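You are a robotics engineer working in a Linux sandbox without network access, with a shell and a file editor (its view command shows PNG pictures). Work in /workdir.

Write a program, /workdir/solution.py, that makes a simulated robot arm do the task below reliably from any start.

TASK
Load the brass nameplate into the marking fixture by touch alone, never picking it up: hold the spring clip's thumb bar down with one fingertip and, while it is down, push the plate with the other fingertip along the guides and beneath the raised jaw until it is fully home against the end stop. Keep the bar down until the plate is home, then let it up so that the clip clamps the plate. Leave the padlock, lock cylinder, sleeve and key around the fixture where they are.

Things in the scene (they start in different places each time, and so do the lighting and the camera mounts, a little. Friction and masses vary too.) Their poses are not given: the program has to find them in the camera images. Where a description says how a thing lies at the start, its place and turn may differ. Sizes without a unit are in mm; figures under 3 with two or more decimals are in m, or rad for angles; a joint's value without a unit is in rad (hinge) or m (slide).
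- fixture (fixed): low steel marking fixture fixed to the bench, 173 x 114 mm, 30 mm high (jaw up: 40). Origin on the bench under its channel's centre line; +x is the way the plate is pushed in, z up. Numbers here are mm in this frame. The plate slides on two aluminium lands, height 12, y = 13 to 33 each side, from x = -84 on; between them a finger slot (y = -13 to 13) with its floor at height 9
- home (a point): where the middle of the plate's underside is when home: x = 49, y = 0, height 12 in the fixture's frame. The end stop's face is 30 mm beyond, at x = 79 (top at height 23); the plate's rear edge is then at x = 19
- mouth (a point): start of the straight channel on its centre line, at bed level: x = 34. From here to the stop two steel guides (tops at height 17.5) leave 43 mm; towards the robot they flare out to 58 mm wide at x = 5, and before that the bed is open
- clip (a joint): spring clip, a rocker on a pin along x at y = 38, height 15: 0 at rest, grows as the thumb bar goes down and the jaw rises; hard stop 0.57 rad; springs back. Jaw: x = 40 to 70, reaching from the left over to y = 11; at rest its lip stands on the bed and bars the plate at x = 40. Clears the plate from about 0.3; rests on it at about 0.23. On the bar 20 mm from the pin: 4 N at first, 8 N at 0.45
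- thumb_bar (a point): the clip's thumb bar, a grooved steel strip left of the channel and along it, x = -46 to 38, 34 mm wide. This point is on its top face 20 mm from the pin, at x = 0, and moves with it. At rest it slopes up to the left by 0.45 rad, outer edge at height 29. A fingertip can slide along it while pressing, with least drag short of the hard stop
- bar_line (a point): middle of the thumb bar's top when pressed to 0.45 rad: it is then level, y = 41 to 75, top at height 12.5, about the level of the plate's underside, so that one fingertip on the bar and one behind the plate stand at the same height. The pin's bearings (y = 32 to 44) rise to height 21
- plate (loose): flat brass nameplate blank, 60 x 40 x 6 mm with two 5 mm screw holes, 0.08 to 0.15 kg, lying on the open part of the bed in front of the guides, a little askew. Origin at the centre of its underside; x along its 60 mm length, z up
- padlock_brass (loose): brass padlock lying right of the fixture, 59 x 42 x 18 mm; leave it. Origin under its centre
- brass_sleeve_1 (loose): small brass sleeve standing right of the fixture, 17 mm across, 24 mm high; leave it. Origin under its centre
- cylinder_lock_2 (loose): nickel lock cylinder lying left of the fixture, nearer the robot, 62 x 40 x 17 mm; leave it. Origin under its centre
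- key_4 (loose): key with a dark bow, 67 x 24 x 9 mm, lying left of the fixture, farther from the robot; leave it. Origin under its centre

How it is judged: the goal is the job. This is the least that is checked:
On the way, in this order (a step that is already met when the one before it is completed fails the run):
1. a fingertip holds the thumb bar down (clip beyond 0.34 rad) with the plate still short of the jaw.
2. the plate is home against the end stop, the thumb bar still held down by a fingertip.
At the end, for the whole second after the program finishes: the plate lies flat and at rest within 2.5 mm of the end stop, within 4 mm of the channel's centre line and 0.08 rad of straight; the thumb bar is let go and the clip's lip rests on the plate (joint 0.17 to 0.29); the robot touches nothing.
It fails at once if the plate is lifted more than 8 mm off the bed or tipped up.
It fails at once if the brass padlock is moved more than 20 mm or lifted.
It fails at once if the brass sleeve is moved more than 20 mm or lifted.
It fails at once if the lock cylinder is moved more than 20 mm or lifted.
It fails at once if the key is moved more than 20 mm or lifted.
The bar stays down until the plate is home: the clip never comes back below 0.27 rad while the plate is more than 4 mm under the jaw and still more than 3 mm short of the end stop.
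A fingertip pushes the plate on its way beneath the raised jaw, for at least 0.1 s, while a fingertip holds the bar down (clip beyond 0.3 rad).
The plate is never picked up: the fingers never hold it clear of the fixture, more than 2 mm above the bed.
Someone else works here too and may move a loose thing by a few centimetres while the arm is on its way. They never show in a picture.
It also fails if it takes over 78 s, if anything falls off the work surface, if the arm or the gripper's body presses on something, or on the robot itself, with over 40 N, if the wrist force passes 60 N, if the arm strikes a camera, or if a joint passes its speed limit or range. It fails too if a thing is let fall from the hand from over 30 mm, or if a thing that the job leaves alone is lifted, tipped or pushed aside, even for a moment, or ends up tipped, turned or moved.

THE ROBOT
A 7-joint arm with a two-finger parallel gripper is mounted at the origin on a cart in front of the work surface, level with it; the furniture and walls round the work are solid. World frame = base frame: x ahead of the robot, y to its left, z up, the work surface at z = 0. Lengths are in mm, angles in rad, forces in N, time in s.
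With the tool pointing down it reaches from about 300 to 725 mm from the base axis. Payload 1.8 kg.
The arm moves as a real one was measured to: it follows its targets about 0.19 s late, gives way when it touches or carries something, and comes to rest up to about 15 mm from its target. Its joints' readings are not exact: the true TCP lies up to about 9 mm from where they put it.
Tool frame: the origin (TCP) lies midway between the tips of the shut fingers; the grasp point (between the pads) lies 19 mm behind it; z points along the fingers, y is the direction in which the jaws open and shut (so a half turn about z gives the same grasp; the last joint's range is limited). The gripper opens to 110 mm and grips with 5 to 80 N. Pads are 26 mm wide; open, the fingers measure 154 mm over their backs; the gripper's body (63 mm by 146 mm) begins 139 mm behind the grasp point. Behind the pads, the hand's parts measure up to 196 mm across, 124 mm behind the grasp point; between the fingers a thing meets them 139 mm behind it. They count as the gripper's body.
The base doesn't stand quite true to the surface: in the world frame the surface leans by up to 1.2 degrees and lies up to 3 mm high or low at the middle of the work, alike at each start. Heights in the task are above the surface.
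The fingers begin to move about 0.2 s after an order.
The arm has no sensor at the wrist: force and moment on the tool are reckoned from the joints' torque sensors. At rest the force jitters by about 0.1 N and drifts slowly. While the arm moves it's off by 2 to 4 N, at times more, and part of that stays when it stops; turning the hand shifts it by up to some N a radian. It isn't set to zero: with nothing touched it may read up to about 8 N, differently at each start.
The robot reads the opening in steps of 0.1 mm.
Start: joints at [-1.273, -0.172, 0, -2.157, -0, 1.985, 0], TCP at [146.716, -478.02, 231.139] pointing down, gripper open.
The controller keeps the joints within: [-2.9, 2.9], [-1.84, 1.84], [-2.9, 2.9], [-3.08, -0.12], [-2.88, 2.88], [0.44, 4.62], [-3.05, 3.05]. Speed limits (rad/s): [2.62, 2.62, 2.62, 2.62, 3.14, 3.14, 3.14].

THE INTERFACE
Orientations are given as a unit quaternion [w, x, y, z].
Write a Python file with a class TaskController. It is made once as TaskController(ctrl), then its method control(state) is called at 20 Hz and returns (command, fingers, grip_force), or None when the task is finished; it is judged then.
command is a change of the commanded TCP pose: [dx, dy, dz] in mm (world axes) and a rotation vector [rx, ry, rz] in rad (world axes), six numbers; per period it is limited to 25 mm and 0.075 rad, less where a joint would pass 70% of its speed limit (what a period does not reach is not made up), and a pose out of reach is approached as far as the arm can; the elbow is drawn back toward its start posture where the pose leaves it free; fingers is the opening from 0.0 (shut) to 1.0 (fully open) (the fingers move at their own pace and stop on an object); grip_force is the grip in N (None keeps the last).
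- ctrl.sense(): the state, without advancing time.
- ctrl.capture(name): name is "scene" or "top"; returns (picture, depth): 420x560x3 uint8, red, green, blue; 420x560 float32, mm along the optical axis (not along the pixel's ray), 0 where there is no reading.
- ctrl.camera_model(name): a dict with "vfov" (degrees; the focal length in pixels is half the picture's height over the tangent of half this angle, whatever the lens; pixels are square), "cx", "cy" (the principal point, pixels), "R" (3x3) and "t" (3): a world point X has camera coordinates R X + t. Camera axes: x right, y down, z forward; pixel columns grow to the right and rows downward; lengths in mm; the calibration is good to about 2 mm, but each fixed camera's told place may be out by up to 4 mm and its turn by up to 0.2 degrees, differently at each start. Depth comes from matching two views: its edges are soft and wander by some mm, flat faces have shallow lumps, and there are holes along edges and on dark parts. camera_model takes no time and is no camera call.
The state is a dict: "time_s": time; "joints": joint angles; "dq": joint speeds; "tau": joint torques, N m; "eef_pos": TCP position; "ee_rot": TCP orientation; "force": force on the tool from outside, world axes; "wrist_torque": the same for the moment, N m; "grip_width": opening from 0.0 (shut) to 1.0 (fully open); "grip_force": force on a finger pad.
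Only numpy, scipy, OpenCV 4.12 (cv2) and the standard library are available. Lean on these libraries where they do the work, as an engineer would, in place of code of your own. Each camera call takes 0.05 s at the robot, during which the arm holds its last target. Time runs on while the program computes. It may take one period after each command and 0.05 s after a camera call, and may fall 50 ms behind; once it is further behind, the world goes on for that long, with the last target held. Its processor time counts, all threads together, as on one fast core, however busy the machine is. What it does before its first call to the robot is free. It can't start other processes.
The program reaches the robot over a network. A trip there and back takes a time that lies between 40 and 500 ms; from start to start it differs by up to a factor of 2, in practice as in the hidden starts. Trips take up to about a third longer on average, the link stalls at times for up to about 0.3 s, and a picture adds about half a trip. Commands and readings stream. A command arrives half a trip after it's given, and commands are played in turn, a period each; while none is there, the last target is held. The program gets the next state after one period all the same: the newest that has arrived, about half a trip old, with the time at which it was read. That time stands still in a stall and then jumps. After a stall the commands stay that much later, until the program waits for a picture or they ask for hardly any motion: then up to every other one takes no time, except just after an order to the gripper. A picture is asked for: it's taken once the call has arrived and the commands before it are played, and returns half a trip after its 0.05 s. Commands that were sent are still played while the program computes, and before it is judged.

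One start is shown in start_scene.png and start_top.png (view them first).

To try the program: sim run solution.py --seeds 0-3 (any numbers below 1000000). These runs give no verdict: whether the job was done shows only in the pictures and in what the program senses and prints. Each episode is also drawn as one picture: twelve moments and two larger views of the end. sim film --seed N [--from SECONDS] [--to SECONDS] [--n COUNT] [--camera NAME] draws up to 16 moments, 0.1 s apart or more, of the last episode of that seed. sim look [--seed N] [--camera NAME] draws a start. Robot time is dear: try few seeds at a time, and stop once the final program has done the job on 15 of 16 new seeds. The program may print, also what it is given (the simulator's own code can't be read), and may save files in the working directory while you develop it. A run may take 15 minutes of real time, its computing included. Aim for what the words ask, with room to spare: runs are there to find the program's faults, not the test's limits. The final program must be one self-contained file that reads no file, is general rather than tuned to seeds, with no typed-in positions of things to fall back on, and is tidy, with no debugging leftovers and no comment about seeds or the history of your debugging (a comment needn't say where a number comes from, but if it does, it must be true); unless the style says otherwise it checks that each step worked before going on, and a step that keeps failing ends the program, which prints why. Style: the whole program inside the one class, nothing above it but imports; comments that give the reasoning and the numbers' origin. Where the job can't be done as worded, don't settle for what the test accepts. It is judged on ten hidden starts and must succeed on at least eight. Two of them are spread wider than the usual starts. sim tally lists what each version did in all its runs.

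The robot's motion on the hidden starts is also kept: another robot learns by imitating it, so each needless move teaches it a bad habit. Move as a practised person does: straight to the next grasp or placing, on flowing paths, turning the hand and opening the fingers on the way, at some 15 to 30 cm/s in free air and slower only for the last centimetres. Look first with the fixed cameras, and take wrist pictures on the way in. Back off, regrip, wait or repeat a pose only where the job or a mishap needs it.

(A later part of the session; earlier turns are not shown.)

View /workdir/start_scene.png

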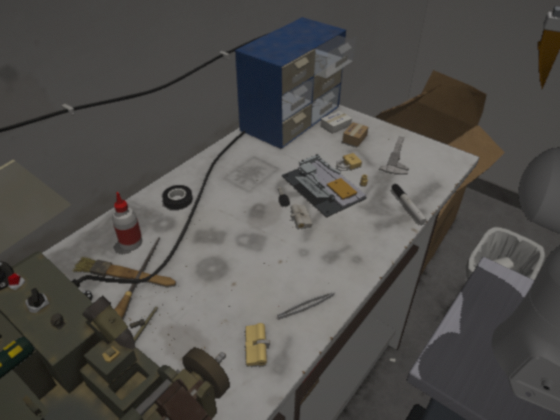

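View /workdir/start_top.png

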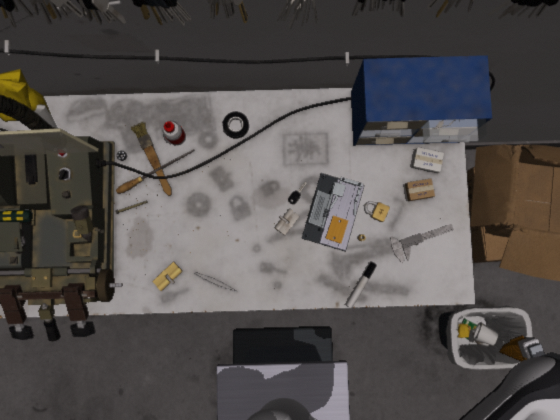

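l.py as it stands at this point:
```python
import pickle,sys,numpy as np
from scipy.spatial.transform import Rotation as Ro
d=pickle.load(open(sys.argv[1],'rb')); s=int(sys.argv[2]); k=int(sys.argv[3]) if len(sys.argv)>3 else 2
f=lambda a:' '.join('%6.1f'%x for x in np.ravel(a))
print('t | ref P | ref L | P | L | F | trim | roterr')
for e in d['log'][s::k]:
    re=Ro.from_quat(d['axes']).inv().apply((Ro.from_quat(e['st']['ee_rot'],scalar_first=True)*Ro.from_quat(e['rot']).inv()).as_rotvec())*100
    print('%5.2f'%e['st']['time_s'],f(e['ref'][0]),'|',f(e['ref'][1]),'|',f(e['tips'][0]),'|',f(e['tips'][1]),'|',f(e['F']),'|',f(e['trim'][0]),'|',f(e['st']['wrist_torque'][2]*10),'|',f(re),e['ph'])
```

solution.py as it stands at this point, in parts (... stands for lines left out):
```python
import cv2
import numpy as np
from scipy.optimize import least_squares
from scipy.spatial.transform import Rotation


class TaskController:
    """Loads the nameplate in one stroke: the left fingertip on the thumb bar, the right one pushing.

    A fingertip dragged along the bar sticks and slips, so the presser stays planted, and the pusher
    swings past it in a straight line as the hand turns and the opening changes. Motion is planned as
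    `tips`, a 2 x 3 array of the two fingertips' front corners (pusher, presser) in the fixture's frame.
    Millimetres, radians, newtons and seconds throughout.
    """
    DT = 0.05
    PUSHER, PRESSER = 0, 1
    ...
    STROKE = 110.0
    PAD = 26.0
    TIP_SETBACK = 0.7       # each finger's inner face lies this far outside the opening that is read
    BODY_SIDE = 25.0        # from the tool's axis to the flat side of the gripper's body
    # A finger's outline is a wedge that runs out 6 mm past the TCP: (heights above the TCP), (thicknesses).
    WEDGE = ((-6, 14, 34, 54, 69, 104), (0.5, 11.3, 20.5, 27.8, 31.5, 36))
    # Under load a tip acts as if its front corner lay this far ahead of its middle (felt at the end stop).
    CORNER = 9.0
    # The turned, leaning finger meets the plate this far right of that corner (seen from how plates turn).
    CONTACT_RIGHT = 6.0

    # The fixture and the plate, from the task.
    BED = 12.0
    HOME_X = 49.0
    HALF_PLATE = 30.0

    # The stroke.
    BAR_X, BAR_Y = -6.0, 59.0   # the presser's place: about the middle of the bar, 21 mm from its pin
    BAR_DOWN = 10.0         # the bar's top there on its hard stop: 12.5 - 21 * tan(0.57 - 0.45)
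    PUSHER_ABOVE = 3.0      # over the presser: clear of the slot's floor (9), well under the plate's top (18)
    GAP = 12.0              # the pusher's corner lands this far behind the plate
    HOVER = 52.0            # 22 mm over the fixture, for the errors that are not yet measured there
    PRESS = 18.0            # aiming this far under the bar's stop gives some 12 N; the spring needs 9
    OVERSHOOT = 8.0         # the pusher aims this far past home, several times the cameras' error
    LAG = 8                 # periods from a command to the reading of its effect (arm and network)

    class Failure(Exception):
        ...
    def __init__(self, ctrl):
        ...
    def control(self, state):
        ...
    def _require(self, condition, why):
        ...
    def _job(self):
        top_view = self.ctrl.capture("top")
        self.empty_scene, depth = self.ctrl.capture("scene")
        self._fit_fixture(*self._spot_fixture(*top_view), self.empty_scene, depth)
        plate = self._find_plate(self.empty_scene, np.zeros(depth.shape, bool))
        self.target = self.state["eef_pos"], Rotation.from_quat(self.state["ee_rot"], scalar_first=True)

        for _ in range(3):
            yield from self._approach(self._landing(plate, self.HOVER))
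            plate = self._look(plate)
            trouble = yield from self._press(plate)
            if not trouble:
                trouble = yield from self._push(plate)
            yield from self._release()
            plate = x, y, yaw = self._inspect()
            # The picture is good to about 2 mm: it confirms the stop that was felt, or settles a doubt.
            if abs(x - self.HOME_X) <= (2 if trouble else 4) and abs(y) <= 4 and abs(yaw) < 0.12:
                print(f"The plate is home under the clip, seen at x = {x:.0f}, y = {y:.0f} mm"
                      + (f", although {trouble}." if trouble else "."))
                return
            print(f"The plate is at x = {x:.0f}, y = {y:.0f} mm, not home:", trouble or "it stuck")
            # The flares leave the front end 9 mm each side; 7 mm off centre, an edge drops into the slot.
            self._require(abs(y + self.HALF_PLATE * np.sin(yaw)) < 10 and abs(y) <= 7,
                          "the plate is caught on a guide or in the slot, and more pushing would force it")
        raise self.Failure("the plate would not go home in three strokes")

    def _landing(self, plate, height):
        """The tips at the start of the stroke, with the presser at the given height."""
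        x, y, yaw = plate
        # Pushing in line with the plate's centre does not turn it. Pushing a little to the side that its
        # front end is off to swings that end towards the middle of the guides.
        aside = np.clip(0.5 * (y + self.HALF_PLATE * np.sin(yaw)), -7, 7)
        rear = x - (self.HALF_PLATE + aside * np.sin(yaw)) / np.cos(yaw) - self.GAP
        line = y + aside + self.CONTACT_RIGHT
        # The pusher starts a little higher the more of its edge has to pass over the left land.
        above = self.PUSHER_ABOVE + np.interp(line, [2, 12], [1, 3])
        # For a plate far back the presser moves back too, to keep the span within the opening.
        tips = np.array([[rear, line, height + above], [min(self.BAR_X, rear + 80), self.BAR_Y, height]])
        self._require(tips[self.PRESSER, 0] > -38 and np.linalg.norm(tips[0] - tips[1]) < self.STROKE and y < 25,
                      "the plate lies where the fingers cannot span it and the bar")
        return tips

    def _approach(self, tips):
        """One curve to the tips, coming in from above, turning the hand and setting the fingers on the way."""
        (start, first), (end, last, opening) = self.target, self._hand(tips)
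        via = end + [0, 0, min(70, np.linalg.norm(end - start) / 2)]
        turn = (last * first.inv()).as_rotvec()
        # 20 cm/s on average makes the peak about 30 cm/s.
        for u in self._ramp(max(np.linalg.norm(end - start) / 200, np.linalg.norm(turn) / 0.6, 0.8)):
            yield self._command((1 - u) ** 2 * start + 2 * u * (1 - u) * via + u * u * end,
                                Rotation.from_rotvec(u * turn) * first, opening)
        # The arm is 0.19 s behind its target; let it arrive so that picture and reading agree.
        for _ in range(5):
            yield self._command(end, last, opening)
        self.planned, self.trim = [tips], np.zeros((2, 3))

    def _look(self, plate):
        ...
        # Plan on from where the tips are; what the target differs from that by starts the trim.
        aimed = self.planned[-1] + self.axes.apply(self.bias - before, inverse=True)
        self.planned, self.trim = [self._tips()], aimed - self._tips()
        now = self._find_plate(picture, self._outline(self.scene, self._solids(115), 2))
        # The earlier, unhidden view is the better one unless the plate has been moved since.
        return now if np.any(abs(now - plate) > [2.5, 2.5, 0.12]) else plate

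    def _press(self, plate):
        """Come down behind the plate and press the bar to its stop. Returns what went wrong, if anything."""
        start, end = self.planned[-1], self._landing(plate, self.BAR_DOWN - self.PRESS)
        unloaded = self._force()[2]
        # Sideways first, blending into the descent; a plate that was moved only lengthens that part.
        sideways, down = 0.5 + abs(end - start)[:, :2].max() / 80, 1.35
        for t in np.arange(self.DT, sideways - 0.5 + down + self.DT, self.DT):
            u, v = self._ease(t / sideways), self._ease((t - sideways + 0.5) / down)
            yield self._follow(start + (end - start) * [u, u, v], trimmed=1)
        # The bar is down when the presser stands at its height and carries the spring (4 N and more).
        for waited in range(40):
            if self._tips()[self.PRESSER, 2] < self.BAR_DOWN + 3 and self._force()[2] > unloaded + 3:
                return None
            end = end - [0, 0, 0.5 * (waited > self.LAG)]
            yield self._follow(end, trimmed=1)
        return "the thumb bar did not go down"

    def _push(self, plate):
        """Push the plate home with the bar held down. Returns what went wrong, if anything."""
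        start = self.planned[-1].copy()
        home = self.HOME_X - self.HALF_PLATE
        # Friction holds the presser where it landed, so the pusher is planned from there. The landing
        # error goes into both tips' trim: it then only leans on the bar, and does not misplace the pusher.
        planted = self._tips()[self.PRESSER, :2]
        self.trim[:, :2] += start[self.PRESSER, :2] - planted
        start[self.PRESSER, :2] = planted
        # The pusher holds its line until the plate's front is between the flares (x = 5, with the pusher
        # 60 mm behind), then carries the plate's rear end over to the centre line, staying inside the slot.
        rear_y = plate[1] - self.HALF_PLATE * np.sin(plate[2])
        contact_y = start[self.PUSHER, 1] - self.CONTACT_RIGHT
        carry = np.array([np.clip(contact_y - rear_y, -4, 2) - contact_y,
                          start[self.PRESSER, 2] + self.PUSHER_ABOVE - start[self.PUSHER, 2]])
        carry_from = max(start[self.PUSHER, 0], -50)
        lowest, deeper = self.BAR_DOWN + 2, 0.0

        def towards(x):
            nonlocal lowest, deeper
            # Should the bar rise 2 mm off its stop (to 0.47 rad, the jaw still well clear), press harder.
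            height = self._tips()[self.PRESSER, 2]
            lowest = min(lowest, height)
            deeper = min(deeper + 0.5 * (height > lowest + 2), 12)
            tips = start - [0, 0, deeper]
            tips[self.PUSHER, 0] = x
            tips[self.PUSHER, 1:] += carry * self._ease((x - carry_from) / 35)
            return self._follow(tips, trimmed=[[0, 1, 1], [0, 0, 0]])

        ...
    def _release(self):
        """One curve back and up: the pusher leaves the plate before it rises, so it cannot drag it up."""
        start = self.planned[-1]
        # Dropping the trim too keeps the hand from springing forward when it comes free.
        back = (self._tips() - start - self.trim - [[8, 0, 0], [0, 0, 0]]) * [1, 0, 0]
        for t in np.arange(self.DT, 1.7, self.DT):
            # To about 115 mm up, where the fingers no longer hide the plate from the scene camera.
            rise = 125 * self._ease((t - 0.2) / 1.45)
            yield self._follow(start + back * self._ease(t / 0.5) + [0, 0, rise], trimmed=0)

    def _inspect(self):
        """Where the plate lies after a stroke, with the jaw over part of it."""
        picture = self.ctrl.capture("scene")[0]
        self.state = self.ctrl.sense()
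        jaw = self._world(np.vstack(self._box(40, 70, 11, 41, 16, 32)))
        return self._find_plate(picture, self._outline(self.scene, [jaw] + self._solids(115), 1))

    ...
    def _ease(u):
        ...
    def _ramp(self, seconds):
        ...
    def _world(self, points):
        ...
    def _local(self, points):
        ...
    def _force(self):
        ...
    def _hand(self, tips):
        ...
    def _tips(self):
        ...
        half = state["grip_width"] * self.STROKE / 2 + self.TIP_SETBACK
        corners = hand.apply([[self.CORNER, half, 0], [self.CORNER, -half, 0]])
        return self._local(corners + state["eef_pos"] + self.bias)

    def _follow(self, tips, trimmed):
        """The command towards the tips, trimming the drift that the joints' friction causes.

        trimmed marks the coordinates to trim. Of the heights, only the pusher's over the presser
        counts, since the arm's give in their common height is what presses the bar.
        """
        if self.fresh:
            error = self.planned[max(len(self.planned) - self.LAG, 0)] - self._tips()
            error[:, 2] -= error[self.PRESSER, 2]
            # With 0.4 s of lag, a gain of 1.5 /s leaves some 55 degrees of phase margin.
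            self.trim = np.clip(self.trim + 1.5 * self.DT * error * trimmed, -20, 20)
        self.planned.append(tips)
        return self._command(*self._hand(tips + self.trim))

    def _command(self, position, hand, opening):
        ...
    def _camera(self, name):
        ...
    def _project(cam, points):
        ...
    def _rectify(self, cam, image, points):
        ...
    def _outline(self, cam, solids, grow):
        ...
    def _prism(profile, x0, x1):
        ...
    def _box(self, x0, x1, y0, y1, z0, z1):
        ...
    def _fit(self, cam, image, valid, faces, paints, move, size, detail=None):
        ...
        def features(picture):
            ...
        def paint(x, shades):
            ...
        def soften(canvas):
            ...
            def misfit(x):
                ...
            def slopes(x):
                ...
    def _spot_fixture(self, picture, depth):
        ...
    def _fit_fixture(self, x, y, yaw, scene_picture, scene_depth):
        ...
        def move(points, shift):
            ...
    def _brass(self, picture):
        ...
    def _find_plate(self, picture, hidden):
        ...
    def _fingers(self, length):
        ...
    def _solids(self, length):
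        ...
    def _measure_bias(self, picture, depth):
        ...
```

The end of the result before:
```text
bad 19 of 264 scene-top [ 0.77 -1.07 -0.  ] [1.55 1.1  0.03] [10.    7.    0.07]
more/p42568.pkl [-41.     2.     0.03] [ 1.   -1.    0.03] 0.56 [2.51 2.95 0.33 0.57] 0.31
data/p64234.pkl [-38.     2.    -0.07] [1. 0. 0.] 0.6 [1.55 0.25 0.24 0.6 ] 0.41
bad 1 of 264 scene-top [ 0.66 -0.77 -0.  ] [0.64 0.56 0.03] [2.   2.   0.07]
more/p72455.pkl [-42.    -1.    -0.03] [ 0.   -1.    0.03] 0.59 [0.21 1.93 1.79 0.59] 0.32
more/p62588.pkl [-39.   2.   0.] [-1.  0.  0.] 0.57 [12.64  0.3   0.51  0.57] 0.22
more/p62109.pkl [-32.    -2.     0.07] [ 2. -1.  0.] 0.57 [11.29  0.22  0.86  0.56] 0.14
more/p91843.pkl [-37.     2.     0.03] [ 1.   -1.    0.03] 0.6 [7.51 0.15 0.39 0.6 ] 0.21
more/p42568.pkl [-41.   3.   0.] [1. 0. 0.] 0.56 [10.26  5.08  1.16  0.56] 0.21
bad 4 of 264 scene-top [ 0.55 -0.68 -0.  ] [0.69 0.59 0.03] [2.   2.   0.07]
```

```bash
cd /workdir; cp t2.py solution.py; python3 - <<'E'
s=open('solution.py').read()
def between(a,b,new):
    global s
    i=s.index(a); j=s.index(b,i); s=s[:i]+new+s[j:]
def rep(a,b):
    global s
    assert a in s,a
    s=s.replace(a,b)
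between('    """Loads the nameplate','    DT =','''    """Loads the nameplate: the left fingertip (presser) on the thumb bar, the right one (pusher) behind it.

    Pushed at one point across the open bed, the plate veers and catches on a guide's end, so both tips
    first feed it, side by side, as far as the flares. Then the presser steps onto the bar. Dragged along
    it, a tip sticks and slips, so it stays planted, and the pusher swings past it in a straight line as
    the hand turns and the opening changes. Motion is planned as `tips`, a 2 x 3 array of the fingertips'
    front corners (pusher, presser) in the fixture's frame. Millimetres, radians, newtons and seconds.
    """

''')
rep("    CONTACT_RIGHT = 6.0\n","    CONTACT_RIGHT = 3.5\n")
rep("""    # The stroke.
""","""    # The feed.
    FEED_SPAN = 14.0        # between the tips: side by side they just fit the 26 mm slot
    FEED_HEIGHT = 13.0      # midway between the slot's floor (9) and the plate's top (18), just over the lands
    FED_X = -12.0           # the plate's front end is then at 18, well inside the flares (5 to 34)
    FLARE_X = 5.0

    # The stroke.
""")
between("    PUSHER_ABOVE =","    GAP =","    PUSHER_ABOVE = 3.5      # over the presser: clear of the slot's floor, well under the plate's top\n")
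rep("# the pusher's corner lands this far behind the plate","# the tips land this far behind the plate")
between("            yield from self._approach(self._landing","            yield from self._release()",'''            yield from self._approach(self._hover(plate))
            plate = self._look(plate)
            trouble = None
            if not self._in_flares(plate):
                plate, trouble = yield from self._feed(plate)
            if not trouble:
                trouble = yield from self._press(plate)
            if not trouble:
                trouble = yield from self._push()
''')
between("    def _landing","    def _approach",'''    def _in_flares(self, plate):
        return plate[0] + self.HALF_PLATE > self.FLARE_X + 7

    def _behind(self, plate, height):
        """The tips side by side behind the plate, clear of its rear edge however that is askew."""
        x, y, yaw = plate
        rear = x - self.HALF_PLATE / np.cos(yaw) - self.FEED_SPAN * abs(np.tan(yaw)) - self.GAP
        return np.array([[rear, y - self.FEED_SPAN / 2, height], [rear, y + self.FEED_SPAN / 2, height]])

    def _landing(self, plate, height):
        """The tips at the start of the stroke, with the presser at the given height."""
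        x, y, yaw = plate
        rear = [x - self.HALF_PLATE - self.GAP, np.clip(y - self.HALF_PLATE * np.sin(yaw), -3, 3) + self.CONTACT_RIGHT]
        return np.array([[*rear, height + self.PUSHER_ABOVE], [self.BAR_X, self.BAR_Y, height]])

    def _hover(self, plate):
        """The tips over the place of the first touch."""
        if self._in_flares(plate):
            return self._landing(plate, self.HOVER)
        # The last 0.6 rad of the hand's turn is left for the descent: here it still shows the scene
        # camera its broad side.
        tips = self._behind(plate, self.HOVER)
        return Rotation.from_euler("z", -0.6).apply(tips - tips.mean(0)) + tips.mean(0)

''')
between("    def _press(","        # The bar is down when",'''    def _feed(self, plate):
        """Square the plate and feed it into the flares. Returns its new pose and what went wrong, if anything."""
        start, low = self.planned[-1], self._behind(plate, self.FEED_HEIGHT)
        # Sideways first, blending into the descent; a plate that was moved only lengthens that part.
        sideways, down = 0.8 + abs((low - start).mean(0)[:2]).max() / 150, 1.0
        for t in np.arange(self.DT, sideways - 0.8 + down + self.DT, self.DT):
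            u, v = self._ease(t / sideways), self._ease((t - sideways + 0.8) / down)
            yield self._follow(start + (low - start) * [u, u, v], trimmed=1)
        # Nothing is touched here, so the height is steered: the tips must be under the plate's top before
        # they reach it. The push can begin 6 mm early, as the arm follows late.
        for _ in range(40):
            if self._tips()[:, 2].max() < self.FEED_HEIGHT + 6:
                break
            yield self._follow(low, trimmed=1)
        else:
            return plate, "the tips did not come down behind the plate"

        # The plate stays square while it is steered by less than about 1 in 4, so it is only partly centred.
        # A tip's front edge is half a pad ahead of its middle.
        reach = self.PAD / 2 - self.CORNER + self.HALF_PLATE
        travel = self.FED_X - reach - low[0, 0]
        end = low + [travel, np.clip(-plate[1], -0.12 * travel, 0.12 * travel), 0]
        for u in self._ramp(max(travel / 35, 0.6)):
            yield self._follow(low + (end - low) * u, trimmed=1)
        for _ in range(40):
            x, y, z = self._tips().mean(0)
            if x + reach > self.FED_X - 8:
                if z > self.BED + 5:
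                    return plate, "the tips passed over the plate"
                return np.array([self.FED_X, y, 0.0]), None
            yield self._follow(end, trimmed=1)
        return plate, "the plate did not enter the flares"

    def _press(self, plate):
        """Step onto the bar and press it to its stop. Returns what went wrong, if anything."""
        start, end = self.planned[-1], self._landing(plate, self.BAR_DOWN - self.PRESS)
        # One arc: up over the bar's edge (29), across while opening and turning, and down. From the hover
        # only its second half is needed.
        rise = max(self.HOVER - 6 - start[self.PRESSER, 2], 0)
        lead = 0.8 if rise > 10 else 0.0
        for t in np.arange(self.DT, lead + 1.3 + self.DT, self.DT):
            up, down = self._ease(t / 0.55), self._ease((t - lead) / 1.3)
            across = self._ease((t - 0.3 * lead) / 0.9)
            tips = start + (end - start) * [across, across, down] + [0, 0, rise * (up - down)]
            # The fingers open at their own pace, so trimming waits until they have.
            yield self._follow(tips, trimmed=[1, 1, 0] if t > lead + 0.6 else 0)
            if t <= lead + 0.4:
                unloaded = self._force()[2]
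''')
rep("""            end = end - [0, 0, 0.5 * (waited > self.LAG)]
            yield self._follow(end, trimmed=1)""","""            end = end - [0, 0, 0.5 * (waited > self.LAG)]
            yield self._follow(end, trimmed=[[1, 1, 1], [1, 1, 0]])""")
rep("trimmed=[1, 1, 0] if t","trimmed=[[1, 1, 1], [1, 1, 0]] if t")
rep("def _push(self, plate):","def _push(self):")
between("        # The pusher holds its line until","        lowest, deeper","")
rep("""            tips[self.PUSHER, 0] = x
            tips[self.PUSHER, 1:] += carry * self._ease((x - carry_from) / 35)
""","""            # The pusher brings the plate's rear end over to the centre line on the way.
            centred = self._ease((x - start[self.PUSHER, 0]) / 45)
            tips[self.PUSHER, :2] = x, (1 - centred) * start[self.PUSHER, 1] + centred * self.CONTACT_RIGHT
""")
between("        trimmed marks the coordinates","        if self.fresh:",'''        trimmed marks the coordinates to trim. Where the presser's height is not, because the arm's give
        is what presses the bar, the pusher's height counts from the presser's.
        """
        trimmed = np.broadcast_to(trimmed, (2, 3))
''')
rep("""            error[:, 2] -= error[self.PRESSER, 2]
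""","""            if not trimmed[self.PRESSER, 2]:
                error[:, 2] -= error[self.PRESSER, 2]
""")
between("        for t in np.arange(self.DT, 1.7","    def _inspect",'''        for t in np.arange(self.DT, 1.9, self.DT):
            # To about 140 mm up, where the fingers no longer hide the plate from the scene camera.
            rise = 150 * self._ease((t - 0.2) / 1.45)
            yield self._follow(start + back * self._ease(t / 0.5) + [0, 0, rise], trimmed=0)

''')
rep("""        return self._find_plate(picture, self._outline(self.scene, [jaw] + self._solids(115), 1))""",
"""        hidden = self._outline(self.scene, [jaw], 1) | self._outline(self.scene, self._solids(115), 3)
        return self._find_plate(picture, hidden)""")
open('solution.py','w').write(s)
E
cat solution.py wrap.txt > dev.py; sim run dev.py --seeds 204,203 | tee o.txt | grep -v drawn; python3 l.py $(grep -o 'data/r.*pkl' o.txt|head -1) 72 3 | cut -c1-190
```

```text
seed 204: ran (19.59 s, 0.57 s of it while the program computed)
  peaks (forces smoothed over 0.04 s; joint_speed as a share of its limit): {'wrist_N': 20.08, 'joint_speed': 0.31}
  printed:
    0.00 plate [-45.    -2.    -0.03]
    4.97 bias [-3.09 -0.59 -2.08] fixture [515.67  33.02  -4.3 ] -0.19
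    4.97 plate [-46.    -3.    -0.03]
    10.09 plate [-3.  0.  0.]
    The plate is at x = -3, y = 0 mm, not home: the tips passed over the plate
    11.53 bias [-4.56  0.02  0.46] fixture [515.67  33.02  -4.3 ] -0.19
    11.53 plate [-3.  0.  0.]
    18.22 plate [49.    0.   -0.07]
    The plate is home under the clip, seen at x = 49, y = 0 mm.
    data/r44737.pkl
seed 203: ran (18.02 s, 0.56 s of it while the program computed)
  peaks (forces smoothed over 0.04 s; joint_speed as a share of its limit): {'wrist_N': 16.95, 'joint_speed': 0.3}
  printed:
    0.00 plate [-42.   3.   0.]
    4.80 bias [ 4.37 -2.81 -0.46] fixture [492.44   4.29  -1.54] -0.18
    4.80 plate [-42.   2.   0.]
    9.62 plate [ 2. -1.  0.]
    The plate is at x = 2, y = -1 mm, not home: the tips passed over the plate
    11.00 bias [ 2.81 -2.83 -2.26] fixture [492.44   4.29  -1.54] -0.18
    11.00 plate [ 2.   -1.    0.07]
    16.64 plate [49.  0.  0.]
    The plate is home under the clip, seen at x = 49, y = 0 mm.
    data/r46710.pkl
2 run
t | ref P | ref L | P | L | F | trim | roterr
 5.22  -96.4   -7.8   45.8 |  -90.6    4.4   45.7 |  -99.9   -6.9   51.7 |  -91.8    4.6   51.6 |   -0.1    0.4    0.2 |    5.6   -1.8   -1.7 |   -0.3 |    0.6    1.7  -18.9 _feed
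 5.36  -93.2   -8.2   38.3 |  -89.5    4.6   38.3 |  -99.5   -7.5   51.6 |  -91.5    4.1   51.6 |   -0.8   -0.7    0.3 |    5.5   -1.8   -1.7 |    0.4 |    0.5    1.9  -33.5 _feed
 5.51  -90.2   -8.6   29.7 |  -88.4    4.8   29.7 |  -97.8   -8.7   50.4 |  -90.8    3.3   50.4 |    0.3   -0.2   -1.1 |    5.5   -1.7   -1.9 |   -0.1 |    0.3    1.6  -41.8 _feed
 5.64  -88.0   -8.9   21.6 |  -87.7    5.0   21.6 |  -96.0   -9.4   46.8 |  -90.5    3.0   46.8 |    0.2    0.4   -0.5 |    5.5   -1.3   -2.4 |   -0.5 |    0.2    1.3  -41.3 _feed
 5.82  -87.5   -9.0   15.5 |  -87.5    5.0   15.5 |  -93.3   -9.7   38.5 |  -90.1    3.3   38.5 |    0.8    0.6   -0.8 |    5.7   -1.0   -3.1 |   -0.2 |    0.0    1.2  -26.4 _feed
 5.95  -87.5   -9.0   13.0 |  -87.5    5.0   13.0 |  -90.9   -9.3   30.7 |  -89.1    4.2   30.7 |    0.8    0.3   -0.2 |    6.1   -0.8   -3.9 |    0.3 |    0.1    1.1  -15.9 _feed
 6.11  -87.5   -9.0   13.0 |  -87.5    5.0   13.0 |  -88.8   -8.7   21.4 |  -88.3    5.2   21.4 |   -0.4   -0.6   -0.8 |    6.3   -0.8   -4.5 |    0.2 |    0.3    1.0   -7.5 _feed
 6.27  -85.6   -8.9   13.0 |  -85.6    5.1   13.0 |  -88.1   -8.2   13.9 |  -88.0    5.8   14.0 |    1.6    0.4   -1.2 |    6.5   -1.0   -4.6 |    0.8 |    0.5    1.2   -4.5 _feed
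 6.39  -80.5   -8.7   13.0 |  -80.5    5.3   13.0 |  -87.9   -8.4   10.9 |  -88.0    5.8   11.0 |    0.2    0.8   -1.2 |    6.6   -1.2   -4.3 |   -0.5 |    0.7    1.4   -3.3 _feed
 6.56  -73.4   -8.3   13.0 |  -73.4    5.7   13.0 |  -86.9   -8.4   10.2 |  -87.1    5.7   10.3 |    0.1    0.9   -1.4 |    6.6   -1.3   -3.6 |   -0.6 |    0.7    1.4   -2.1 _feed
 6.71  -65.4   -7.9   13.0 |  -65.4    6.1   13.0 |  -83.8   -8.3   11.0 |  -84.1    5.8   11.0 |    0.2    1.0   -1.4 |    6.5   -1.4   -3.1 |   -0.3 |    0.7    1.0   -1.4 _feed
 6.87  -57.6   -7.6   13.0 |  -57.6    6.4   13.0 |  -82.1   -8.1    9.9 |  -82.3    6.0   10.0 |   -5.9   -0.2    1.5 |    6.8   -1.5   -2.6 |    0.1 |    0.7    1.0   -0.9 _feed
 7.00  -51.0   -7.2   13.0 |  -51.0    6.8   13.0 |  -81.5   -8.2   10.5 |  -81.7    5.9   10.5 |   -6.5   -1.7   -0.6 |    8.7   -1.6   -1.9 |    1.4 |    0.6    1.6   -0.5 _feed
 7.15  -46.9   -7.0   13.0 |  -46.9    7.0   13.0 |  -81.0   -8.3   10.2 |  -81.2    5.7   10.2 |   -9.3   -1.2    2.2 |   12.3   -1.5   -1.3 |    1.0 |    0.4    2.8   -0.2 _feed
 7.30  -46.0   -7.0   13.0 |  -46.0    7.0   13.0 |  -80.2   -8.5   10.3 |  -80.4    5.6   10.3 |  -11.3   -1.2    1.9 |   17.4   -1.3   -0.7 |    1.2 |    0.2    4.3    0.0 _feed
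 7.46  -46.0   -7.0   13.0 |  -46.0    7.0   13.0 |  -79.6   -8.6   10.2 |  -79.8    5.4   10.1 |  -13.5   -1.7    2.9 |   20.0   -1.0   -0.1 |    1.7 |   -0.1    5.9    1.5 _feed
 7.61  -46.0   -7.0   13.0 |  -46.0    7.0   13.0 |  -79.1   -8.7   10.2 |  -79.3    5.2   10.1 |  -15.1   -1.8    3.1 |   20.0   -0.6    0.6 |    2.1 |   -0.5    7.4    1.4 _feed
 7.76  -46.0   -7.0   13.0 |  -46.0    7.0   13.0 |  -75.8   -8.7   11.3 |  -76.0    5.3   11.2 |  -11.4   -1.1    7.4 |   20.0   -0.2    1.1 |    1.7 |   -0.7    7.9    1.3 _feed
 7.91  -46.8   -7.0   13.0 |  -46.6    7.0   13.0 |  -46.0   -6.8   18.2 |  -46.0    7.1   18.3 |    1.7    0.2   -1.5 |   20.0   -0.1    0.8 |    0.0 |    0.4    2.7    1.7 _release
 8.07  -55.9   -7.0   13.0 |  -53.1    7.0   13.0 |  -33.1   -7.3   19.1 |  -33.1    6.6   19.2 |   -1.0   -0.6   -0.1 |   20.0   -0.1    0.8 |    0.4 |    0.8    0.9   19.2 _release
 8.22  -68.0   -7.0   17.5 |  -61.7    7.0   17.5 |  -33.2   -7.0   18.0 |  -33.1    6.9   18.1 |   -1.4   -1.3    1.0 |   20.0   -0.1    0.8 |    1.8 |    0.7    0.4   41.5 _release
 8.37  -74.0   -7.0   29.6 |  -66.0    7.0   29.6 |  -33.8   -7.2   17.9 |  -33.0    6.8   17.9 |   -1.2    0.2    1.4 |   20.0   -0.1    0.8 |    0.6 |    0.1    0.4   46.4 _release
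 8.51  -74.0   -7.0   47.4 |  -66.0    7.0   47.4 |  -37.4   -6.6   15.8 |  -34.5    7.3   15.7 |    0.0   -0.9    0.9 |   20.0   -0.1    0.8 |    1.6 |   -0.2    1.3   31.0 _release
 8.66  -74.0   -7.0   68.8 |  -66.0    7.0   68.8 |  -43.4   -8.2   15.0 |  -37.8    5.9   14.8 |    1.0   -1.0   -3.2 |   20.0   -0.1    0.8 |    1.0 |   -0.4    1.9   13.7 _release
 8.82  -74.0   -7.0   91.9 |  -66.0    7.0   91.9 |  -45.0  -10.4   24.6 |  -37.8    3.9   24.4 |    0.4    0.1   -2.3 |   20.0   -0.1    0.8 |   -0.2 |   -0.6    1.1    5.4 _release
 8.97  -74.0   -7.0  114.6 |  -66.0    7.0  114.6 |  -42.5   -9.8   42.5 |  -35.0    4.4   42.4 |    1.8    0.7   -2.2 |   20.0   -0.1    0.8 |   -0.2 |   -0.7   -0.3    3.2 _release
 9.12  -74.0   -7.0  135.1 |  -66.0    7.0  135.1 |  -45.0   -9.5   64.6 |  -37.4    4.7   64.5 |    0.7   -1.2   -3.1 |   20.0   -0.1    0.8 |    1.4 |   -0.7   -0.6    2.6 _release
 9.27  -74.0   -7.0  151.2 |  -66.0    7.0  151.2 |  -46.6   -9.1   89.0 |  -38.9    5.0   88.9 |    1.1    0.8   -2.6 |   20.0   -0.1    0.8 |   -0.3 |   -0.5   -0.7    2.3 _release
 9.39  -74.0   -7.0  161.0 |  -66.0    7.0  161.0 |  -46.8   -8.8  109.0 |  -39.1    5.4  109.0 |    0.9   -0.5   -2.8 |   20.0   -0.1    0.8 |    0.6 |   -0.3   -0.8    2.1 _release
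 9.55  -74.0   -7.0  163.0 |  -66.0    7.0  163.0 |  -46.9   -8.3  131.4 |  -39.2    5.9  131.4 |    0.6   -0.9   -2.1 |   20.0   -0.1    0.8 |    1.2 |   -0.1   -1.0    2.0 _release
 9.71  -74.0   -7.0  163.0 |  -66.0    7.0  163.0 |  -46.9   -7.7  148.3 |  -39.1    6.4  148.4 |    0.3   -0.1   -1.0 |   20.0   -0.1    0.8 |    0.1 |    0.1   -1.2    1.9 _release
10.20  -74.0   -7.0  163.0 |  -66.0    7.0  163.0 |  -46.7   -7.2  159.3 |  -39.0    6.9  159.5 |   -0.2   -1.2   -2.9 |   20.0   -0.1    0.8 |    1.2 |    0.4   -2.1    2.7 _approach
10.32  -74.0   -7.0  163.0 |  -66.0    7.0  163.0 |  -46.7   -7.2  159.3 |  -39.0    6.9  159.5 |   -0.3   -1.3   -2.9 |   20.0   -0.1    0.8 |    1.2 |    0.8   -3.6    4.8 _approach
10.51  -74.0   -7.0  163.0 |  -66.0    7.0  163.0 |  -48.9   -9.3  158.8 |  -37.8   10.7  158.9 |    0.5   -0.8   -2.0 |   20.0   -0.1    0.8 |    0.8 |    1.2   -5.2    7.1 _approach
10.64  -74.0   -7.0  163.0 |  -66.0    7.0  163.0 |  -60.2  -24.5  155.6 |  -30.0   29.9  155.7 |    1.0    0.1   -0.2 |   20.0   -0.1    0.8 |    0.3 |    1.5   -6.2    9.2 _approach
10.78  -74.0   -7.0  163.0 |  -66.0    7.0  163.0 |  -63.4  -25.0  151.2 |  -30.2   34.0  150.8 |    1.6   -1.0    0.1 |   20.0   -0.1    0.8 |    1.3 |    1.5   -6.1   10.0 _approach
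10.96  -74.0   -7.0  163.0 |  -66.0    7.0  163.0 |  -59.3  -17.3  132.2 |  -24.8   41.1  130.9 |   -0.1   -0.3   -0.6 |   20.0   -0.1    0.8 |    0.3 |    0.7   -4.8    8.0 _approach
11.10  -74.0   -7.0  163.0 |  -66.0    7.0  163.0 |  -54.1   -9.6  104.2 |  -18.3   48.1  101.8 |   -0.2    0.6   -0.3 |   20.0   -0.1    0.8 |   -0.4 |   -0.1   -3.2    6.0 _approach
11.63  -51.0   -2.9   51.6 |  -13.4   53.6   47.0 |  -49.2   -2.8   55.1 |  -11.7   53.7   50.7 |    0.1    0.2   -1.8 |    4.9    7.2    4.3 |   -0.4 |   -1.1    0.9    2.8 _press
11.78  -49.8   -1.6   45.8 |  -12.0   54.7   41.4 |  -47.0   -2.2   56.4 |   -9.4   54.3   52.2 |    0.1   -0.7   -2.3 |    4.9    7.2    4.3 |    0.9 |   -1.1    0.6    3.3 _press
11.93  -48.2    0.1   37.6 |  -10.0   56.1   33.3 |  -46.8   -2.0   56.6 |   -9.2   54.5   52.4 |    0.6   -0.2   -2.7 |    4.9    7.2    4.3 |    0.3 |   -1.3    0.6    3.9 _press
12.05  -46.7    1.7   28.0 |   -8.1   57.5   23.8 |  -47.0   -1.6   56.5 |   -9.2   54.7   52.4 |    0.4   -0.5   -2.0 |    4.6    7.2    4.3 |    0.5 |   -1.4    0.8    4.3 _press
12.23  -45.5    3.0   17.9 |   -6.6   58.6   14.0 |  -46.3   -0.5   52.9 |   -8.3   55.7   48.9 |    0.7    0.2   -0.9 |    3.9    7.0    4.4 |   -0.2 |   -1.3    0.8    4.2 _press
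12.38  -45.0    3.5    8.6 |   -6.0   59.0    4.9 |  -44.5    0.9   44.9 |   -6.1   56.9   41.1 |    0.7   -0.0    0.2 |    3.3    6.9    4.5 |    0.2 |   -1.2    0.7    3.7 _press
12.53  -45.0    3.5    1.1 |   -6.0   59.0   -2.5 |  -43.3    2.3   35.0 |   -4.5   58.0   31.3 |    0.8    0.5   -0.2 |    2.6    6.9    4.6 |   -0.5 |   -1.1    0.8    3.2 _press
12.68  -45.0    3.5   -3.5 |   -6.0   59.0   -7.0 |  -43.2    4.4   26.7 |   -4.1   59.9   23.1 |   -1.7    0.9    4.2 |    2.1    6.7    4.7 |   -0.7 |   -0.8    1.0    2.6 _press
12.82  -45.0    3.5   -4.5 |   -6.0   59.0   -8.0 |  -43.2    4.9   22.9 |   -4.0   60.3   19.3 |   -1.4   -1.3    5.4 |    1.6    6.5    4.7 |    2.2 |   -0.7    1.1    2.3 _press
12.97  -45.0    3.5   -4.5 |   -6.0   59.0   -8.0 |  -43.2    4.9   19.1 |   -3.9   60.2   15.5 |   -2.2   -0.8    7.2 |    1.2    6.1    4.7 |    1.5 |   -0.7    1.2    2.0 _press
13.12  -45.0    3.5   -4.5 |   -6.0   59.0   -8.0 |  -43.3    4.8   16.8 |   -4.0   60.0   13.1 |   -2.5   -1.9   11.6 |    0.8    5.9    4.7 |    2.9 |   -0.7    1.2    1.7 _press
13.27  -45.0    3.5   -5.0 |   -6.0   59.0   -8.5 |  -43.3    4.8   16.8 |   -4.0   60.0   13.1 |   -2.3   -1.9   11.2 |    0.5    5.6    4.6 |    2.8 |   -0.7    1.3    1.6 _press
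13.42  -45.0    3.5   -6.5 |   -6.0   59.0  -10.0 |  -43.3    4.8   16.8 |   -4.0   60.0   13.1 |   -2.5   -2.0   10.9 |    0.1    5.3    4.6 |    2.8 |   -0.8    1.3    1.4 _press
13.58  -45.0    3.5   -8.0 |   -6.0   59.0  -11.5 |  -43.3    4.8   16.8 |   -4.0   60.0   13.1 |   -2.4   -1.9   11.0 |   -0.3    5.0    4.6 |    2.8 |   -0.8    1.3    1.3 _press
13.72  -45.0    3.5   -9.5 |   -6.0   59.0  -13.0 |  -43.3    4.8   16.8 |   -4.0   60.0   13.1 |   -2.4   -1.9   10.9 |   -0.7    4.7    4.5 |    2.7 |   -0.8    1.4    1.2 _press
13.88  -44.8    3.5  -10.5 |   -4.0   60.0  -14.0 |  -43.3    4.8   16.5 |   -4.0   60.0   12.9 |   -3.0   -1.9   12.5 |   -3.0    3.4    4.5 |    2.8 |   -1.1    1.2    2.3 _push
14.02  -42.5    3.5  -10.5 |   -4.0   60.0  -14.0 |  -43.4    4.7   16.4 |   -4.0   60.0   12.8 |   -3.3   -1.6   13.5 |   -3.0    3.1    4.5 |    2.7 |   -0.9    1.4   -0.7 _push
14.18  -37.9    3.5  -10.5 |   -4.0   60.0  -14.0 |  -43.5    4.8   16.2 |   -4.0   60.1   12.6 |   -3.2   -2.5   14.7 |   -3.0    2.9    4.5 |    3.4 |   -0.4    1.9   -6.7 _push
14.32  -31.4    3.5  -10.5 |   -4.0   60.0  -14.0 |  -44.0    4.3   16.0 |   -3.8   60.5   12.4 |   -3.9   -4.3   15.8 |   -3.0    2.6    4.4 |    4.9 |    0.2    2.7  -15.7 _push
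14.48  -23.6    3.5  -10.5 |   -4.0   60.0  -14.0 |  -42.8    3.8   15.9 |   -4.2   60.5   12.7 |   -1.8   -3.5   12.7 |   -3.0    2.5    4.5 |    2.8 |    1.3    3.4  -25.2 _push
14.62  -15.0    3.5  -10.5 |   -4.0   60.0  -14.0 |  -39.1    3.4   15.5 |   -4.4   60.2   13.0 |   -0.6   -1.3   10.8 |   -3.0    2.5    4.6 |    0.1 |    2.4    3.6  -34.2 _push
14.78   -6.0    3.5  -10.5 |   -4.0   60.0  -14.0 |  -32.9    3.2   15.5 |   -4.4   60.3   13.4 |   -1.5   -0.9    8.6 |   -3.0    2.6    4.9 |   -1.7 |    2.9    3.4  -41.1 _push
14.92    2.8    3.5  -10.5 |   -4.0   60.0  -14.0 |  -25.1    3.3   15.5 |   -4.0   60.5   13.4 |   -1.6   -1.7    9.1 |   -3.0    2.7    5.2 |   -0.9 |    2.8    3.4  -45.8 _push
15.07   10.9    3.5  -10.5 |   -4.0   60.0  -14.0 |  -15.6    3.9   15.8 |   -3.6   61.0   13.5 |    0.0   -0.1    9.4 |   -3.0    2.6    5.5 |   -1.4 |    2.1    3.1  -45.1 _push
15.23   17.9    3.5  -10.5 |   -4.0   60.0  -14.0 |   -5.9    4.9   16.2 |   -3.2   61.8   13.5 |   -0.1   -1.8    8.6 |   -3.0    2.4    5.7 |    0.1 |    1.1    2.7  -40.1 _push
15.38   23.2    3.5  -10.5 |   -4.0   60.0  -14.0 |    2.6    5.8   16.7 |   -3.1   62.6   13.6 |   -0.9   -0.7    9.7 |   -3.0    1.9    5.8 |   -2.2 |    0.4    1.4  -32.9 _push
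15.51   26.4    3.5  -10.5 |   -4.0   60.0  -14.0 |    8.6    6.1   17.1 |   -3.2   63.0   13.7 |   -3.6   -0.4   10.0 |   -3.0    1.4    5.9 |   -5.5 |    0.0    0.8  -26.5 _push
15.68   27.0    3.5  -10.5 |   -4.0   60.0  -14.0 |   15.4    6.0   17.4 |   -3.7   63.5   13.8 |   -2.6   -0.7   10.1 |   -3.0    0.8    5.9 |   -4.5 |   -0.1    0.4  -15.4 _push
15.80   27.0    3.5  -10.5 |   -4.0   60.0  -14.0 |   18.1    5.6   17.3 |   -4.9   63.8   13.7 |   -5.0   -1.1   12.0 |   -3.0    0.3    5.8 |   -8.6 |   -0.1    0.6   -9.3 _push
15.97   26.6    3.5  -10.5 |   -4.0   60.0  -14.0 |   18.6    5.2   17.0 |   -7.3   64.6   13.5 |   -6.5   -2.1   15.6 |   -3.0    0.0    5.8 |   -8.1 |    0.1    1.0   -5.3 _release
16.10   22.3    3.5  -10.5 |   -4.5   60.0  -14.0 |   18.4    5.2   17.0 |   -8.3   65.0   13.5 |   -4.8   -2.7   15.2 |   -3.0    0.0    5.8 |   -5.5 |    0.3    1.1    1.1 _release
16.27   16.5    3.5   -6.0 |   -5.0   60.0   -9.5 |   18.5    5.0   17.0 |   -8.7   65.2   13.5 |   -5.5   -2.5   15.8 |   -3.0    0.0    5.8 |   -6.0 |    0.5    1.2    9.1 _release
16.41   13.6    3.5    6.1 |   -5.3   60.0    2.6 |   18.5    4.6   17.1 |   -8.8   65.0   13.4 |   -5.2   -1.1   15.6 |   -3.0    0.0    5.8 |   -6.6 |    0.5    0.9   13.1 _release
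16.58   13.6    3.5   23.9 |   -5.3   60.0   20.4 |   17.1    4.9   17.3 |   -7.5   64.7   13.4 |   -6.0   -0.8   13.1 |   -3.0    0.0    5.8 |   -2.0 |    0.0    0.5    9.8 _release
16.73   13.6    3.5   45.3 |   -5.3   60.0   41.8 |   14.8    5.5   17.7 |   -7.0   64.6   13.8 |   -4.3   -0.3    8.7 |   -3.0    0.0    5.8 |    0.8 |    0.0    0.4    6.0 _release
16.87   13.6    3.5   68.4 |   -5.3   60.0   64.9 |   13.3    6.0   19.5 |   -6.9   64.7   15.7 |   -2.4   -0.4    2.3 |   -3.0    0.0    5.8 |    0.7 |    0.0    0.4    3.9 _release
17.02   13.6    3.5   91.1 |   -5.3   60.0   87.6 |   12.8    6.0   29.7 |   -6.9   64.9   25.8 |   -0.4   -1.0   -1.3 |   -3.0    0.0    5.8 |    1.2 |    0.0    0.3    3.1 _release
17.18   13.6    3.5  111.6 |   -5.3   60.0  108.1 |   17.4    3.8   48.1 |   -1.9   62.7   44.0 |    0.6    0.3   -3.5 |   -3.0    0.0    5.8 |    0.0 |   -0.2   -0.7    2.5 _release
17.33   13.6    3.5  127.7 |   -5.3   60.0  124.2 |   19.4    1.8   70.5 |    0.4   60.7   66.1 |    0.5    1.5   -2.5 |   -3.0    0.0    5.8 |   -0.1 |   -0.6   -1.0    1.9 _release
17.47   13.6    3.5  137.5 |   -5.3   60.0  134.0 |   19.8    1.7   92.0 |    1.1   60.7   87.4 |    0.2    0.3   -1.2 |   -3.0    0.0    5.8 |   -0.1 |   -0.8   -1.2    1.6 _release
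17.62   13.6    3.5  139.5 |   -5.3   60.0  136.0 |   19.6    2.1  115.0 |    1.1   61.1  110.3 |    0.7   -0.8   -2.3 |   -3.0    0.0    5.8 |    1.1 |   -0.9   -1.5    1.3 _release
17.77   13.6    3.5  139.5 |   -5.3   60.0  136.0 |   19.4    2.1  131.4 |    1.0   61.2  126.6 |   -0.5    0.6   -3.0 |   -3.0    0.0    5.8 |   -0.8 |   -0.9   -1.7    1.1 _release
```

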